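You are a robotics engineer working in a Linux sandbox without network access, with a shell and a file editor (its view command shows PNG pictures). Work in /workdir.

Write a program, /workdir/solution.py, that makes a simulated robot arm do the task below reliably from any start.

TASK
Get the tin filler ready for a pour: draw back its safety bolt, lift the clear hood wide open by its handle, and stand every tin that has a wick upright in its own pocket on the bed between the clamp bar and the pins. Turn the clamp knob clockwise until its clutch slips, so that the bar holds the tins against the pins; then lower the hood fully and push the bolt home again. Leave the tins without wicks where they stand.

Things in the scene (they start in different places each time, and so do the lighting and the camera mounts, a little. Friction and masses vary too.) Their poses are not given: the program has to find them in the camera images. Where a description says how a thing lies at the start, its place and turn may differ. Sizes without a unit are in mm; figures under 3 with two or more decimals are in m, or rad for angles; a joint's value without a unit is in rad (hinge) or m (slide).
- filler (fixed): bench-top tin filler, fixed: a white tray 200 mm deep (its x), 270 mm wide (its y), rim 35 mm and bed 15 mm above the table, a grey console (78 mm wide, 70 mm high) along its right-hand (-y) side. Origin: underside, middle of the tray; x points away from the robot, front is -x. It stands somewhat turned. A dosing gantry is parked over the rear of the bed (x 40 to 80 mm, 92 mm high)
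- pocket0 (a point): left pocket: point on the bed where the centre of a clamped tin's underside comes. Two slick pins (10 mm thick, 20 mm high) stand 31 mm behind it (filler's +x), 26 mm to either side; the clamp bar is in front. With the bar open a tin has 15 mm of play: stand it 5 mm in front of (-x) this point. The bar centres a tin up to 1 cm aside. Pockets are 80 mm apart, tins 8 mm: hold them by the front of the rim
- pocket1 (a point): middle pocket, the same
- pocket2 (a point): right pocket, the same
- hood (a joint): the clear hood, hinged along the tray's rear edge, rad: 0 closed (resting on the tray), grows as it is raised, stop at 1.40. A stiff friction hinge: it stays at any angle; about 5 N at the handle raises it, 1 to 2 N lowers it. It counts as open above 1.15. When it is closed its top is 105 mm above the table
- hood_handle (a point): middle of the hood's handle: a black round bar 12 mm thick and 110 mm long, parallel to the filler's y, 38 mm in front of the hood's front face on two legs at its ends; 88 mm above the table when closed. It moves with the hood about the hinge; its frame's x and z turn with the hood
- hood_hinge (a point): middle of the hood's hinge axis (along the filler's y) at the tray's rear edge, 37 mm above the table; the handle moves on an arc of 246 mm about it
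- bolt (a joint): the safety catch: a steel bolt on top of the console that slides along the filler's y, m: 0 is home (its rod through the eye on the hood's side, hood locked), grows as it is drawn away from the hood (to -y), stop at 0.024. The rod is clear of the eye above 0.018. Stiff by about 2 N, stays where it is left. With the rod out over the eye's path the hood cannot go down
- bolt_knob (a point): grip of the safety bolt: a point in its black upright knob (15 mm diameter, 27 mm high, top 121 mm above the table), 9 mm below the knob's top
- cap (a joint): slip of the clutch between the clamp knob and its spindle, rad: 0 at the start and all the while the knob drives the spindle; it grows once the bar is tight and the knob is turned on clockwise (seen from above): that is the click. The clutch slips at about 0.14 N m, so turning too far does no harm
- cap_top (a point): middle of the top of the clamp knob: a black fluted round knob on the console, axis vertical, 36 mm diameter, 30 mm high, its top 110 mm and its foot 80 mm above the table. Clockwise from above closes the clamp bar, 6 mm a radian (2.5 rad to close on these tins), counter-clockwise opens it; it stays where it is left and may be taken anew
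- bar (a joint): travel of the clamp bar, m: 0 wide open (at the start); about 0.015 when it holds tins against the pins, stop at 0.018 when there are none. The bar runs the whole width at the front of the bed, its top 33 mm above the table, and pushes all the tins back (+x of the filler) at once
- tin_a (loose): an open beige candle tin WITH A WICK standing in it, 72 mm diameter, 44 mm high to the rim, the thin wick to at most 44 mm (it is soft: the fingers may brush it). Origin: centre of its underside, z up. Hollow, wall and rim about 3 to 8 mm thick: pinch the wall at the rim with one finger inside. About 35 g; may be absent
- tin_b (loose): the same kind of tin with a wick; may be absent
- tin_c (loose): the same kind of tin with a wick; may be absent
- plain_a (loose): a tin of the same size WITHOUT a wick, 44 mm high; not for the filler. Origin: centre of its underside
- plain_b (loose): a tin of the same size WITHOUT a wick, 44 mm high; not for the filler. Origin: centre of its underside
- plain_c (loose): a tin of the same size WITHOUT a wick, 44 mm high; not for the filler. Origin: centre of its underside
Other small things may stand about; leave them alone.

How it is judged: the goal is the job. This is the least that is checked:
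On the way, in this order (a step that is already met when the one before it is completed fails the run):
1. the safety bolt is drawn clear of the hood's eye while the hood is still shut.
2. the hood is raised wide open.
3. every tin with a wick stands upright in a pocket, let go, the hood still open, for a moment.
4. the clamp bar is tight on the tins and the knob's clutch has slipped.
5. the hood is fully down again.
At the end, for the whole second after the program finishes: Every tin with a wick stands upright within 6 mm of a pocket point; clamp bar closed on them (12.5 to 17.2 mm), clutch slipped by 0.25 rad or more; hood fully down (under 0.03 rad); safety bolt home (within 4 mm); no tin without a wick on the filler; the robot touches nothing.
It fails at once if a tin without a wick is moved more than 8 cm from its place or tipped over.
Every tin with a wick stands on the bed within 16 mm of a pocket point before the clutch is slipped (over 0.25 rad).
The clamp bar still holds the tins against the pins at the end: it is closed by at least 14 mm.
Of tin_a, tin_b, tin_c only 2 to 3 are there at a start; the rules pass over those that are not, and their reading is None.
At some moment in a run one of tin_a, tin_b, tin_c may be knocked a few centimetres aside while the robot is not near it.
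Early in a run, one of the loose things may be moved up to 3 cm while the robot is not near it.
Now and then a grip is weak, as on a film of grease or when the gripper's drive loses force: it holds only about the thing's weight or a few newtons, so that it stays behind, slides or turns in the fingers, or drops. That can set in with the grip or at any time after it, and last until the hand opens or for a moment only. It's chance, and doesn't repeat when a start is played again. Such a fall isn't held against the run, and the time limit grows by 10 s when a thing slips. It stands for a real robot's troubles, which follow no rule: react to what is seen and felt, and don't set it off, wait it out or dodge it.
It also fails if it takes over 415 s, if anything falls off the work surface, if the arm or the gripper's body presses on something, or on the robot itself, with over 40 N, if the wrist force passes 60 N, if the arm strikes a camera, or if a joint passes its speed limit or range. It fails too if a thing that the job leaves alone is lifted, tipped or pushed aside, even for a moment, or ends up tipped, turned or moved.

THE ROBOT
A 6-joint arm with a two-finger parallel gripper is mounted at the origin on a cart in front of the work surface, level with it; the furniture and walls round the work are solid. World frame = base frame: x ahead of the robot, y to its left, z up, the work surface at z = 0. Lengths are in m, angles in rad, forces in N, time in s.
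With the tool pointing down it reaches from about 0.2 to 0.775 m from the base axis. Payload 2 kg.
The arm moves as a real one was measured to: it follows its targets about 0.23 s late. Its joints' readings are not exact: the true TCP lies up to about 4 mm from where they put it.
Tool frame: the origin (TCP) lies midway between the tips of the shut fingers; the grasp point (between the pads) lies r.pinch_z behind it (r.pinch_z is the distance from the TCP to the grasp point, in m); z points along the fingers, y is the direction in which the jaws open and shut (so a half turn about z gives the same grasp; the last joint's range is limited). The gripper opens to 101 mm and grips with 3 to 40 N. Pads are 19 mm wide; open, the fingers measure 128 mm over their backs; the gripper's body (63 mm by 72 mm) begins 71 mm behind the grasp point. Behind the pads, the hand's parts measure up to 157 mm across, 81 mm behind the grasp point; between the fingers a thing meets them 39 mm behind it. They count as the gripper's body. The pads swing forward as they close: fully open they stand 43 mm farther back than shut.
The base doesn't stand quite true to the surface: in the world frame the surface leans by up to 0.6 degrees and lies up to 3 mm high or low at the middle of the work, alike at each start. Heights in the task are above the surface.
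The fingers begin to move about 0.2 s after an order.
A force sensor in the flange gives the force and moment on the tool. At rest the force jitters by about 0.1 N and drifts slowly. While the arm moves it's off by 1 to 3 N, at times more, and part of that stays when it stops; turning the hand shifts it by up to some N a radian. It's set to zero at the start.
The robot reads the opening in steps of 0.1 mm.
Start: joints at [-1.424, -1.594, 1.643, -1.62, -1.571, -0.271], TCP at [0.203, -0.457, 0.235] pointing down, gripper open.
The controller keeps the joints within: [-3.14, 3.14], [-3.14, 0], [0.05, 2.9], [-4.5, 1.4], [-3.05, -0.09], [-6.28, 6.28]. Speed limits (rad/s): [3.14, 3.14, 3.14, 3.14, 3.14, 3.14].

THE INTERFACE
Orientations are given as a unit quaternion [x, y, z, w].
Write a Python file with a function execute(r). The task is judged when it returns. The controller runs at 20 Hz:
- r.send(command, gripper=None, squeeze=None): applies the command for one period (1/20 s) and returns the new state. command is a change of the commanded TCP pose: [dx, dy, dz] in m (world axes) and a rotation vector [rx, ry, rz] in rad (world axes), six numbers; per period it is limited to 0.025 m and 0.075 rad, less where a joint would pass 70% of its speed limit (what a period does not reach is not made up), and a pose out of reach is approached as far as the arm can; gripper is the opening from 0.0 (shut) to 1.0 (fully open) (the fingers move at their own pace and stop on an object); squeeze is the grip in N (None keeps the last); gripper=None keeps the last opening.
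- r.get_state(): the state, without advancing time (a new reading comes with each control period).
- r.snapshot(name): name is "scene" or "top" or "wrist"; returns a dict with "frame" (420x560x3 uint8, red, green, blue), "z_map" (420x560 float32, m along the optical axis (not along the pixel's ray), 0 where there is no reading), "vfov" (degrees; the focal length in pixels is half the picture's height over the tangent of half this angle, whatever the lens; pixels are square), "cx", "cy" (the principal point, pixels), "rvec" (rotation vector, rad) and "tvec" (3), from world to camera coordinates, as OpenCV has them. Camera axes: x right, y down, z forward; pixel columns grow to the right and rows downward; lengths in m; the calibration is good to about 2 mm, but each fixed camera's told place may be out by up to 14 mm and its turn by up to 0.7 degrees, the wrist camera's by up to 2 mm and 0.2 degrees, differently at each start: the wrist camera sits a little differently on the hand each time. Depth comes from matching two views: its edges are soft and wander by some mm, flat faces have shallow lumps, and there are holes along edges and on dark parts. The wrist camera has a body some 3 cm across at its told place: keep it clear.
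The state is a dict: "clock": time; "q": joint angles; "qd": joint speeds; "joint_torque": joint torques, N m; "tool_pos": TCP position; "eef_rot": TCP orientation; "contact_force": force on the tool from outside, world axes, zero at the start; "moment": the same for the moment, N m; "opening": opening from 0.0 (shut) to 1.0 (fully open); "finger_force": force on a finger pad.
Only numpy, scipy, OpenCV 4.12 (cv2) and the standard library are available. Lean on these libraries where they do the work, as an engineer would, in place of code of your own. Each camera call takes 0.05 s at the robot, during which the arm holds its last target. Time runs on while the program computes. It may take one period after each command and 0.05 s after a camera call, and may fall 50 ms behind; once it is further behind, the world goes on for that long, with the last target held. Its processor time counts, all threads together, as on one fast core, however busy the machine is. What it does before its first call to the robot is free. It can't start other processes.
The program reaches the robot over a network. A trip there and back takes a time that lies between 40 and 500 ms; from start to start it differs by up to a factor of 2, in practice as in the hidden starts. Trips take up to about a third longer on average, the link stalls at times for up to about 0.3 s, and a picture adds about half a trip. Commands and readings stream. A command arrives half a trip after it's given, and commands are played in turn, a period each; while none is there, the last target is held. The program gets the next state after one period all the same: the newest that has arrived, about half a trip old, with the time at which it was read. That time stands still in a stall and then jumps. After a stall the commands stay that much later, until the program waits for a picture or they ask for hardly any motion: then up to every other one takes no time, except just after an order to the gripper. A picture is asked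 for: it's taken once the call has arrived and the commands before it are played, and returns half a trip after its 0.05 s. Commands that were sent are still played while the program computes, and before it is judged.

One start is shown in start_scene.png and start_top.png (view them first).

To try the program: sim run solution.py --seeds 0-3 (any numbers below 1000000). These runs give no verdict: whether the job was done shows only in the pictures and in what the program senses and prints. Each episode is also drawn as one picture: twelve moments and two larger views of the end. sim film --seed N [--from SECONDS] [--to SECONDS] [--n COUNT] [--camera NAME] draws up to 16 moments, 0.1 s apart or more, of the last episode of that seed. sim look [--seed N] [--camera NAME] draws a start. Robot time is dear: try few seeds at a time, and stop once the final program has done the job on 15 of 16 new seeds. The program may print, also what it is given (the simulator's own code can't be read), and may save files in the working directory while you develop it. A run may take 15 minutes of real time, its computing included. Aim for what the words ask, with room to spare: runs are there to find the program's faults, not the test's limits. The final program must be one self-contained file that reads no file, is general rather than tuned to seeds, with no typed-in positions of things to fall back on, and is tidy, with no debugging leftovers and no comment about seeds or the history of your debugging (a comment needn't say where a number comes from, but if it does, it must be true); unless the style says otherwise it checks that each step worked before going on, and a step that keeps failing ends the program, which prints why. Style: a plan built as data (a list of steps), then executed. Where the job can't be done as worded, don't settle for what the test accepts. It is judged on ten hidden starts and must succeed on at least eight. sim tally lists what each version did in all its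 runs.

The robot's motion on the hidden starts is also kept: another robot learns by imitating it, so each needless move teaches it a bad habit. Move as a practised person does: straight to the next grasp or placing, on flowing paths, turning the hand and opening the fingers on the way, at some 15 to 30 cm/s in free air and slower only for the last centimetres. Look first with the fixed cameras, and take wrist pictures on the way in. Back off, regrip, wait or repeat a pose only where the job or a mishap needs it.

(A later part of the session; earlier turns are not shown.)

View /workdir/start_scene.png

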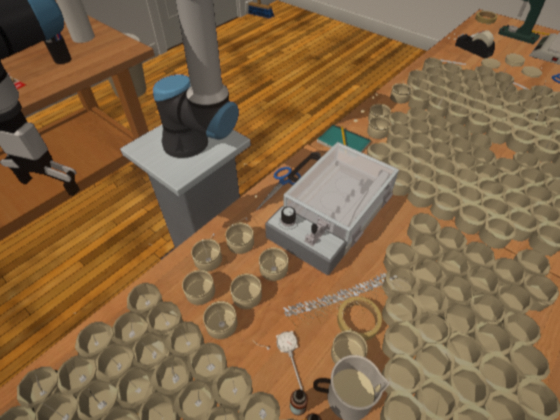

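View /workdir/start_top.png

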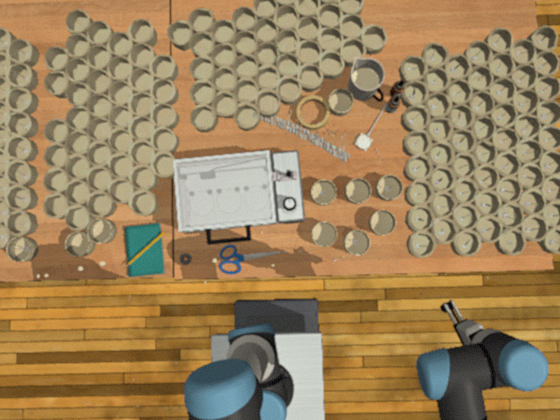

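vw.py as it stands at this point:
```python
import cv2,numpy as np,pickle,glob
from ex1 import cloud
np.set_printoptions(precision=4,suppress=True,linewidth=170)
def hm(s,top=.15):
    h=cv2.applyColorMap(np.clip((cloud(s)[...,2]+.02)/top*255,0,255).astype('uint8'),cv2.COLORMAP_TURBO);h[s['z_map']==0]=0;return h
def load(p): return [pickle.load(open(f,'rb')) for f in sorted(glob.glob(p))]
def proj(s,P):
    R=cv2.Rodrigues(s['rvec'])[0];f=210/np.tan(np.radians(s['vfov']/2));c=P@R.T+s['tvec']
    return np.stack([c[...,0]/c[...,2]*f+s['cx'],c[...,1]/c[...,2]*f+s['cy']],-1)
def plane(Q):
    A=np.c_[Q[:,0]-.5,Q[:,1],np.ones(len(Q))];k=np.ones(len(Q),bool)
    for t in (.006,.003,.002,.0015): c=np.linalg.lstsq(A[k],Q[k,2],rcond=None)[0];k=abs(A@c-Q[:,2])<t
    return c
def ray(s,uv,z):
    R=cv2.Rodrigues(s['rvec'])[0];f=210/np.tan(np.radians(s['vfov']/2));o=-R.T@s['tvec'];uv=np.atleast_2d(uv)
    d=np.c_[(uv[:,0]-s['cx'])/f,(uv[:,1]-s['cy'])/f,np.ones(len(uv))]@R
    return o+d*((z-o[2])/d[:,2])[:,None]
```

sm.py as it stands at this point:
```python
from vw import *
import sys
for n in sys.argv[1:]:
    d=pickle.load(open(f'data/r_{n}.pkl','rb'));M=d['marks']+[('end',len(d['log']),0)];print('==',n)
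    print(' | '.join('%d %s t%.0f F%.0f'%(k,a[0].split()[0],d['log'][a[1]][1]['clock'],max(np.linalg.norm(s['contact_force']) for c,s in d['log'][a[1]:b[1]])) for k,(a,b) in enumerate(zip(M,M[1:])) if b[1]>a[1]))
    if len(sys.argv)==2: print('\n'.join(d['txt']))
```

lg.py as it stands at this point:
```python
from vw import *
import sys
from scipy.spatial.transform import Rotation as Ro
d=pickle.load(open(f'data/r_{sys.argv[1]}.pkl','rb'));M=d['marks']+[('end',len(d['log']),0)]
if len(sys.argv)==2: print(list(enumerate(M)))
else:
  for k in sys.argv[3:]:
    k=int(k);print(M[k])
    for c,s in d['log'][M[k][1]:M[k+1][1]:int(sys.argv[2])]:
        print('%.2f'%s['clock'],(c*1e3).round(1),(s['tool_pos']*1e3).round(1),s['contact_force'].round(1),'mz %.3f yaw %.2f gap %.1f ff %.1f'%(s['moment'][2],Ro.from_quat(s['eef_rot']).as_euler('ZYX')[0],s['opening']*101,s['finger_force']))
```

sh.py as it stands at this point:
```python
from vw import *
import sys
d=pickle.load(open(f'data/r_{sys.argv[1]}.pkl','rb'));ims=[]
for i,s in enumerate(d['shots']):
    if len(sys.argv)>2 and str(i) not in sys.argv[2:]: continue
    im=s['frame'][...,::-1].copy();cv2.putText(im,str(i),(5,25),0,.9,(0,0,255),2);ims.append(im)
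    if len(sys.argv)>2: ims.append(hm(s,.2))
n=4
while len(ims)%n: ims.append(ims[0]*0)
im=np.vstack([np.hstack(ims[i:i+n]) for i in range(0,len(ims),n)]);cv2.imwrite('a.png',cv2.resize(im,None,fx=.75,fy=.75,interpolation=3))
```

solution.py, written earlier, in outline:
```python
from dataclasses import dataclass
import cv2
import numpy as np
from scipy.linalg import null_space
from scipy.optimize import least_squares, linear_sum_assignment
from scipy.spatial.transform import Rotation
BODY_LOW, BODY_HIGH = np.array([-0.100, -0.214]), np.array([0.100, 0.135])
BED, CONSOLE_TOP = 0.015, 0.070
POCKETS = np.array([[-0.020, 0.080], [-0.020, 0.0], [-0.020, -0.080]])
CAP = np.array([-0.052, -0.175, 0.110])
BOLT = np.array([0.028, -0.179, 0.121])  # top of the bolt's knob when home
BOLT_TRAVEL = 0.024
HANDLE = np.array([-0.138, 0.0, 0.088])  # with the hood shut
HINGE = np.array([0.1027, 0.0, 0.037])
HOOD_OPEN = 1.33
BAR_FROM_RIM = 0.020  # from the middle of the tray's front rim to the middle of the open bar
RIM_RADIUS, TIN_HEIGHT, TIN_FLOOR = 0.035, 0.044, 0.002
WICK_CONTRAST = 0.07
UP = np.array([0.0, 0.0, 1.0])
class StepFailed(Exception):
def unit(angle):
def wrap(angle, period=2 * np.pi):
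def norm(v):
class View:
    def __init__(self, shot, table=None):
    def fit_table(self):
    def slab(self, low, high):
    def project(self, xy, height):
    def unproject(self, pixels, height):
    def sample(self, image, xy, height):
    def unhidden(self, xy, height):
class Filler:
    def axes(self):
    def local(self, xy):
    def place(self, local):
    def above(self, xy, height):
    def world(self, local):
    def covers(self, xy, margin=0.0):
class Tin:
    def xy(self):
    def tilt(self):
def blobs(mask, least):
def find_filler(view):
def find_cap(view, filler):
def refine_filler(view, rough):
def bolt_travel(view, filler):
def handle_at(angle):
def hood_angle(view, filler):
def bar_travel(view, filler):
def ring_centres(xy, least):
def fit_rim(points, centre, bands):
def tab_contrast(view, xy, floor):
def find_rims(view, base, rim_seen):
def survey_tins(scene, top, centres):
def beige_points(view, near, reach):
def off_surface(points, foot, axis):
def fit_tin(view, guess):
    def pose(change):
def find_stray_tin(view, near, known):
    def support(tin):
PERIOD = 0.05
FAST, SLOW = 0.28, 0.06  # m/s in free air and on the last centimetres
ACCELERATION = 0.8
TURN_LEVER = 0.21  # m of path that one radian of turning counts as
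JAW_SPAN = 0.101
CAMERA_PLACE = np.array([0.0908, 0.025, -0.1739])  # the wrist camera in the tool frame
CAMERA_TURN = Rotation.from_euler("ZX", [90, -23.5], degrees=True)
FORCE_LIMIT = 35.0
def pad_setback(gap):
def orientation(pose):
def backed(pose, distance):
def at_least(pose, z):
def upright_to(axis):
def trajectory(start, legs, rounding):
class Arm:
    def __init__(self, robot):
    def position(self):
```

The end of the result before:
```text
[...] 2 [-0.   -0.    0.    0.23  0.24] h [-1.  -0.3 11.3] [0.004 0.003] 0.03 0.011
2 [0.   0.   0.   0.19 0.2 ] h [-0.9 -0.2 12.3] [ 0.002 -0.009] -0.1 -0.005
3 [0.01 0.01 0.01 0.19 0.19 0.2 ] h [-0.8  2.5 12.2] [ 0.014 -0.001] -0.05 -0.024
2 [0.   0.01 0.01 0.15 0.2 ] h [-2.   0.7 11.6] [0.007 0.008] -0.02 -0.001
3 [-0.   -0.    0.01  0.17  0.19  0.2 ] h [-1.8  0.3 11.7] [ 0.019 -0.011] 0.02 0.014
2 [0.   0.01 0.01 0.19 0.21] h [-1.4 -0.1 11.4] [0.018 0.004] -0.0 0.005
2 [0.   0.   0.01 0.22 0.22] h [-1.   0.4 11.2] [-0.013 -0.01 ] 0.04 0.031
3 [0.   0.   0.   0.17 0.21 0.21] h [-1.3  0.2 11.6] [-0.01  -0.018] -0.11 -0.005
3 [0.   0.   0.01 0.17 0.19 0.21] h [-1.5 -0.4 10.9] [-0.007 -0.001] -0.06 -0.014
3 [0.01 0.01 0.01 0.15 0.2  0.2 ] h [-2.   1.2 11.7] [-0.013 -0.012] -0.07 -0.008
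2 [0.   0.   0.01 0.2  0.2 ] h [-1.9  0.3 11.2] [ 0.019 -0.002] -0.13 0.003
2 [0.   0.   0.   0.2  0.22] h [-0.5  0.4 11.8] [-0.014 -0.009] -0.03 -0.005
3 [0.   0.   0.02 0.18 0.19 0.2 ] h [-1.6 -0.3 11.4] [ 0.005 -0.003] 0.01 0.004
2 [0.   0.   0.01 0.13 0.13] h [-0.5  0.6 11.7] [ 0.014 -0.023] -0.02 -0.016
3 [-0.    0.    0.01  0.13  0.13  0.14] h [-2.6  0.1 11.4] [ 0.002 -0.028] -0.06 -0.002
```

```bash
cd /workdir; python3 - <<'E'
from vw import *
from solution import *
S=pickle.load(open('old/r_65614.pkl','rb'))['shots']
for i,s in list(enumerate(S))[:12]:
    if s['name']=='scene': v=View(s);print(i,sorted(x.round(3).tolist() for x in find_rims(v,0,.034)[0] if x[1]<0 and tab_contrast(v,x,.004)<.07))
E
cp old/r_8185.pkl data/; python3 sm.py 8185 | tail -8; python3 lg.py 8185 4 8 | tail -n +13;  python3 lg.py 8185 5 6; n=$(python3 sm.py 8185 | tail -1 | cut -d' ' -f1); python3 sh.py 8185 $((n-2)) $((n-1)) $n
```

View /workdir/a.png

```text
1 [[0.407, -0.171], [0.449, -0.353], [0.52, -0.21]]
7 [[0.406, -0.171], [0.432, -0.332], [0.522, -0.21]]
11 [[0.407, -0.172], [0.432, -0.333], [0.521, -0.211]]
22 fit_tin (array([ 0.5429, -0.0012,  0.0145]), 0.031, True)
23 bar_travel 0.0071
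24 bar_travel 0.0158
25 hood_angle 0.728
26 hood_angle -0.0
27 bolt_travel 0.0054
28 bolt_travel 0.0087
29 bolt_travel 0.0002
78.06 [ 595.6 -122.2  102.2] [ 594.8 -121.1  125.5] [-2.9 -2.4  0.3] mz -0.032 yaw 1.54 gap 34.0 ff 0.0
78.28 [ 595.6 -122.2  102.2] [ 595.5 -122.   112.6] [-2.8 -1.2 -0.6] mz -0.042 yaw 1.54 gap 34.0 ff 0.0
78.42 [ 595.6 -122.2  102.2] [ 595.6 -122.1  105.8] [-2.8 -2.5 -0.3] mz -0.045 yaw 1.54 gap 34.0 ff 0.0
78.67 [ 595.6 -122.2  102.2] [ 595.6 -122.2  102.6] [-2.5 -2.5  0. ] mz -0.039 yaw 1.54 gap 21.6 ff 0.0
78.86 [ 594.9 -121.2  102.6] [ 594.9 -122.2  102.6] [-14.2  -0.5  11.7] mz -0.048 yaw 1.54 gap 16.9 ff 5.9
79.04 [ 595.2 -112.1  102.6] [ 594.8 -122.2  102.6] [-13.8  -0.6  11.9] mz -0.037 yaw 1.54 gap 16.7 ff 5.8
79.28 [ 595.5 -102.7  102.6] [ 594.3 -120.   102.8] [-14.5  -4.4  10.1] mz -0.025 yaw 1.54 gap 15.4 ff 6.0
79.47 [595.7 -97.2 102.6] [ 595.2 -112.1  102.7] [-2.1 -2.5 -0.3] mz -0.040 yaw 1.54 gap 20.0 ff 0.0
79.65 [595.7 -97.2 102.6] [ 595.5 -104.2  102.6] [-2.3 -2.3  0.2] mz -0.036 yaw 1.54 gap 20.2 ff 0.0
80.37 [ 596.  -100.4  102.3] [595.7 -97.3 102.6] [-3.1 -2.6 -0.3] mz -0.039 yaw 1.54 gap 34.0 ff 0.0
80.54 [ 596.2 -103.6  102.1] [595.7 -97.5 102.6] [-2.9 -2.2 -0.2] mz -0.023 yaw 1.54 gap 34.0 ff 0.0
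80.75 [ 596.2 -103.6  102.1] [ 596.  -101.2  102.3] [-3.4 -2.1 -0.4] mz -0.030 yaw 1.54 gap 34.0 ff 0.0
80.96 [ 596.2 -103.6  102.1] [ 596.2 -103.1  102.1] [-3.  -1.9 -0.2] mz -0.040 yaw 1.54 gap 34.0 ff 0.0
81.14 [ 596.2 -103.6  102.1] [ 595.5 -103.5  102.1] [-13.6   0.2   9.8] mz -0.149 yaw 1.54 gap 16.2 ff 5.6
81.36 [ 595.5 -100.3  102.2] [ 595.3 -103.5  102.2] [-14.4   0.2   9.5] mz -0.159 yaw 1.54 gap 15.5 ff 6.1
81.50 [595.6 -97.1 102.2] [ 595.2 -103.5  102.2] [-14.1   0.2   9.2] mz -0.148 yaw 1.54 gap 15.4 ff 6.1
81.72 [595.6 -97.1 102.2] [ 594.7 -101.3  102.3] [-15.4  -3.1   9. ] mz -0.131 yaw 1.54 gap 14.1 ff 5.8
81.97 [595.6 -97.1 102.2] [594.6 -98.1 102.3] [-14.8  -3.7   8.8] mz -0.137 yaw 1.54 gap 13.7 ff 5.8
82.14 [595.6 -97.1 102.2] [595.1 -97.5 102.4] [-2.2 -1.6 -0.3] mz -0.033 yaw 1.54 gap 17.8 ff 0.0
82.64 [595.6 -98.  102.2] [595.6 -97.1 102.2] [-2.5 -2.3 -0.2] mz -0.035 yaw 1.54 gap 34.0 ff 0.0
82.88 [ 596.1 -106.9  102.1] [595.6 -97.1 102.2] [-2.8 -2.2 -0. ] mz -0.030 yaw 1.54 gap 34.0 ff 0.0
83.05 [ 596.1 -106.9  102.1] [595.7 -99.1 102.2] [-2.9 -2.  -0.1] mz -0.033 yaw 1.54 gap 34.0 ff 0.0
83.28 [ 596.1 -106.9  102.1] [ 596.  -105.2  102.1] [-2.5 -2.4 -0.1] mz -0.036 yaw 1.54 gap 34.0 ff 0.0
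83.49 [ 596.1 -106.9  102.1] [ 596.1 -106.6  102.1] [-2.6 -2.   0. ] mz -0.032 yaw 1.54 gap 25.8 ff 0.0
83.68 [ 595.3 -106.8  102.3] [ 595.3 -106.8  102.3] [-14.5   0.1   9.8] mz -0.083 yaw 1.54 gap 16.9 ff 6.0
83.88 [595.6 -99.8 102.3] [ 595.3 -106.8  102.3] [-14.2   0.5   9.7] mz -0.094 yaw 1.54 gap 16.7 ff 6.0
84.07 [595.6 -97.1 102.3] [ 594.8 -106.2  102.4] [-14.7  -3.5   9.7] mz -0.043 yaw 1.54 gap 15.6 ff 6.1
84.27 [595.6 -97.1 102.3] [ 594.7 -101.1  102.5] [-14.9  -5.    9.7] mz -0.043 yaw 1.54 gap 15.2 ff 6.1
84.49 [595.6 -97.1 102.3] [594.7 -98.1 102.5] [-14.7  -4.2   9.2] mz -0.047 yaw 1.54 gap 15.1 ff 6.1
84.67 [595.6 -97.1 102.3] [595.4 -97.4 102.4] [-2.5 -2.5  0.4] mz -0.034 yaw 1.54 gap 20.2 ff 0.0
('tighten the clamp', 894, 23)
52.39 [512.1 -93.9 146. ] [512.2 -92.2 147.1] [-0.3 -0.1  0.1] mz 0.000 yaw -1.23 gap 56.0 ff 0.0
52.63 [512.1 -93.9 118.7] [512.1 -93.7 146.9] [ 0.1 -0.2  0.3] mz 0.002 yaw -1.23 gap 56.0 ff 0.0
52.89 [512.1 -93.9  96.3] [512.3 -94.  133.6] [-0.1  0.4 -0.5] mz -0.006 yaw -1.22 gap 56.0 ff 0.0
53.09 [512.1 -93.9  87.2] [512.2 -94.  112.1] [ 0.   1.3 -0.4] mz -0.005 yaw -1.22 gap 56.0 ff 0.0
53.37 [512.1 -93.9  87.2] [512.1 -93.9  93. ] [ 0.2  0.2 -0.2] mz -0.002 yaw -1.22 gap 56.0 ff 0.0
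53.65 [512.1 -93.9  87.2] [512.1 -93.9  87.9] [-0.3 -0.5  0.4] mz 0.007 yaw -1.22 gap 56.0 ff 0.0
53.89 [512.1 -93.9  87.2] [513.6 -93.6  88.3] [8.1 4.9 7.2] mz 0.013 yaw -1.22 gap 35.3 ff 18.4
54.12 [513.6 -93.6  88.3] [513.6 -93.6  88.3] [7.7 4.9 8. ] mz 0.010 yaw -1.22 gap 35.3 ff 18.4
54.38 [513.6 -93.6  88.3] [513.9 -93.4  88.4] [3.4 2.9 3.4] mz 0.035 yaw -1.26 gap 35.3 ff 18.0
54.62 [513.6 -93.6  88.3] [513.9 -93.3  88.5] [1.7 1.4 1.1] mz 0.040 yaw -1.38 gap 35.3 ff 17.9
54.87 [513.6 -93.6  88.3] [513.9 -93.4  88.5] [-0.5 -0.4  2.1] mz 0.027 yaw -1.61 gap 35.3 ff 17.9
55.14 [513.6 -93.6  88.3] [513.7 -93.3  88.5] [-1.4  0.7  4.7] mz 0.015 yaw -1.96 gap 35.3 ff 18.1
55.39 [513.6 -93.6  88.3] [513.6 -93.2  88.4] [-2.7  1.6  5.4] mz 0.006 yaw -2.29 gap 35.3 ff 18.2
55.62 [513.6 -93.6  88.3] [513.6 -93.5  88.3] [ 0.  -2.1  0.5] mz -0.038 yaw -2.60 gap 42.4 ff 0.0
55.88 [513.6 -93.6  88.3] [513.6 -93.6  88.3] [ 1.  -2.9  0.2] mz -0.048 yaw -2.94 gap 42.4 ff 0.0
56.15 [513.6 -93.6  88.3] [513.6 -93.6  88.3] [-1.4 -4.7 -0.2] mz -0.067 yaw 2.98 gap 42.4 ff 0.0
56.38 [513.6 -93.6  88.3] [513.6 -93.6  88.3] [-1.1 -4.4 -0.5] mz -0.063 yaw 2.67 gap 42.4 ff 0.0
56.64 [513.6 -93.6  88.3] [513.6 -93.6  88.3] [-1.3 -2.6 -1.2] mz -0.048 yaw 2.33 gap 42.4 ff 0.0
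56.90 [513.6 -93.6  88.3] [513.6 -93.6  88.3] [-4.4 -2.9 -1.2] mz -0.058 yaw 1.99 gap 42.4 ff 0.0
57.14 [513.6 -93.6  88.3] [513.6 -93.6  88.3] [-4.6 -2.2 -0.8] mz -0.039 yaw 1.67 gap 42.4 ff 0.0
57.39 [513.6 -93.6  88.3] [513.6 -93.6  88.3] [-3.7 -1.9 -0.5] mz -0.035 yaw 1.38 gap 42.4 ff 0.0
57.65 [513.6 -93.6  88.3] [513.6 -93.6  88.3] [-3.5 -1.6 -0.5] mz -0.038 yaw 1.21 gap 42.4 ff 0.0
57.90 [513.6 -93.6  88.3] [513.6 -93.6  88.3] [-3.3 -1.6  0. ] mz -0.026 yaw 1.17 gap 42.4 ff 0.0
58.44 [513.7 -93.5  88.2] [513.6 -93.6  88.3] [-2.9 -1.6  0.2] mz -0.017 yaw 1.16 gap 56.0 ff 0.0
58.66 [513.9 -93.4  88.2] [513.6 -93.6  88.2] [-3.3 -1.6 -0.1] mz -0.022 yaw 1.17 gap 56.0 ff 0.0
58.95 [514.2 -93.1  88. ] [513.8 -93.5  88.2] [-3.1 -1.9 -0.3] mz -0.031 yaw 1.29 gap 56.0 ff 0.0
59.20 [514.6 -92.9  87.9] [514.1 -93.3  88.1] [-2.9 -2.6 -1.2] mz -0.033 yaw 1.55 gap 56.0 ff 0.0
59.41 [515.  -92.6  87.8] [514.3 -93.1  88. ] [-2.7 -2.   0.6] mz -0.047 yaw 1.81 gap 56.0 ff 0.0
59.71 [515.3 -92.4  87.6] [514.8 -92.8  87.8] [-3.3 -2.4  0.4] mz -0.047 yaw 2.19 gap 56.0 ff 0.0
59.96 [515.7 -92.1  87.5] [515.1 -92.5  87.7] [-1.3 -1.4  0.4] mz -0.059 yaw 2.50 gap 56.0 ff 0.0
60.21 [516.1 -91.9  87.3] [515.5 -92.3  87.5] [-1.5 -3.2  0.5] mz -0.065 yaw 2.83 gap 56.0 ff 0.0
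60.46 [516.4 -91.6  87.2] [515.8 -92.   87.4] [-0.6 -2.   0.1] mz -0.059 yaw -3.14 gap 56.0 ff 0.0
60.71 [516.5 -91.5  87.2] [516.2 -91.8  87.3] [-0.6 -2.9 -0.3] mz -0.044 yaw -2.82 gap 56.0 ff 0.0
60.95 [516.5 -91.5  87.2] [516.4 -91.6  87.2] [ 0.1 -2.8  0.2] mz -0.050 yaw -2.61 gap 56.0 ff 0.0
61.20 [516.5 -91.5  87.2] [516.5 -91.6  87.2] [-0.3 -2.2  0.4] mz -0.034 yaw -2.53 gap 56.0 ff 0.0
61.45 [516.5 -91.5  87.2] [516.3 -91.1  87.3] [-5.9  2.2  8.6] mz -0.086 yaw -2.52 gap 35.4 ff 15.3
61.70 [516.3 -91.1  87.3] [516.3 -91.1  87.3] [-5.3  1.9  7.9] mz -0.097 yaw -2.52 gap 35.4 ff 15.2
61.93 [516.3 -91.1  87.3] [516.3 -91.   87.4] [-3.1 -0.3  4.4] mz -0.009 yaw -2.53 gap 35.4 ff 15.6
62.17 [516.3 -91.1  87.3] [516.3 -91.2  87.4] [-1.7 -2.3  2.2] mz -0.014 yaw -2.64 gap 35.4 ff 16.1
62.42 [516.3 -91.1  87.3] [516.5 -91.6  87.5] [ 1.5 -5.9 -0.1] mz -0.002 yaw -2.89 gap 35.3 ff 16.6
62.70 [516.3 -91.1  87.3] [516.5 -92.3  87.5] [  1.1 -12.3  -2.1] mz 0.015 yaw 3.04 gap 35.3 ff 17.0
62.94 [516.3 -91.1  87.3] [516.3 -92.8  87.5] [ -1.5 -15.5  -2.6] mz 0.025 yaw 2.72 gap 35.3 ff 17.1
63.20 [516.3 -91.1  87.3] [516.  -93.3  87.5] [ -5.  -19.3  -2.1] mz 0.027 yaw 2.38 gap 35.3 ff 17.3
63.43 [516.3 -91.1  87.3] [515.6 -93.7  87.5] [ -9.1 -20.8   1.8] mz 0.151 yaw 2.07 gap 35.3 ff 17.5
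63.68 [516.3 -91.1  87.3] [515.1 -93.8  87.5] [-16.7 -21.5   5. ] mz 0.164 yaw 1.75 gap 35.3 ff 17.9
63.77 [516.3 -91.1  87.3] [514.9 -93.9  87.4] [-18.6 -21.7   6.5] mz 0.161 yaw 1.64 gap 35.3 ff 18.0
64.18 [516.3 -91.1  87.3] [514.4 -93.8  87.4] [-25.5 -19.   11.4] mz 0.158 yaw 1.28 gap 35.3 ff 18.4
64.44 [516.3 -91.1  87.3] [514.3 -93.7  87.4] [-26.3 -18.8  12. ] mz 0.156 yaw 1.19 gap 35.3 ff 18.5
```

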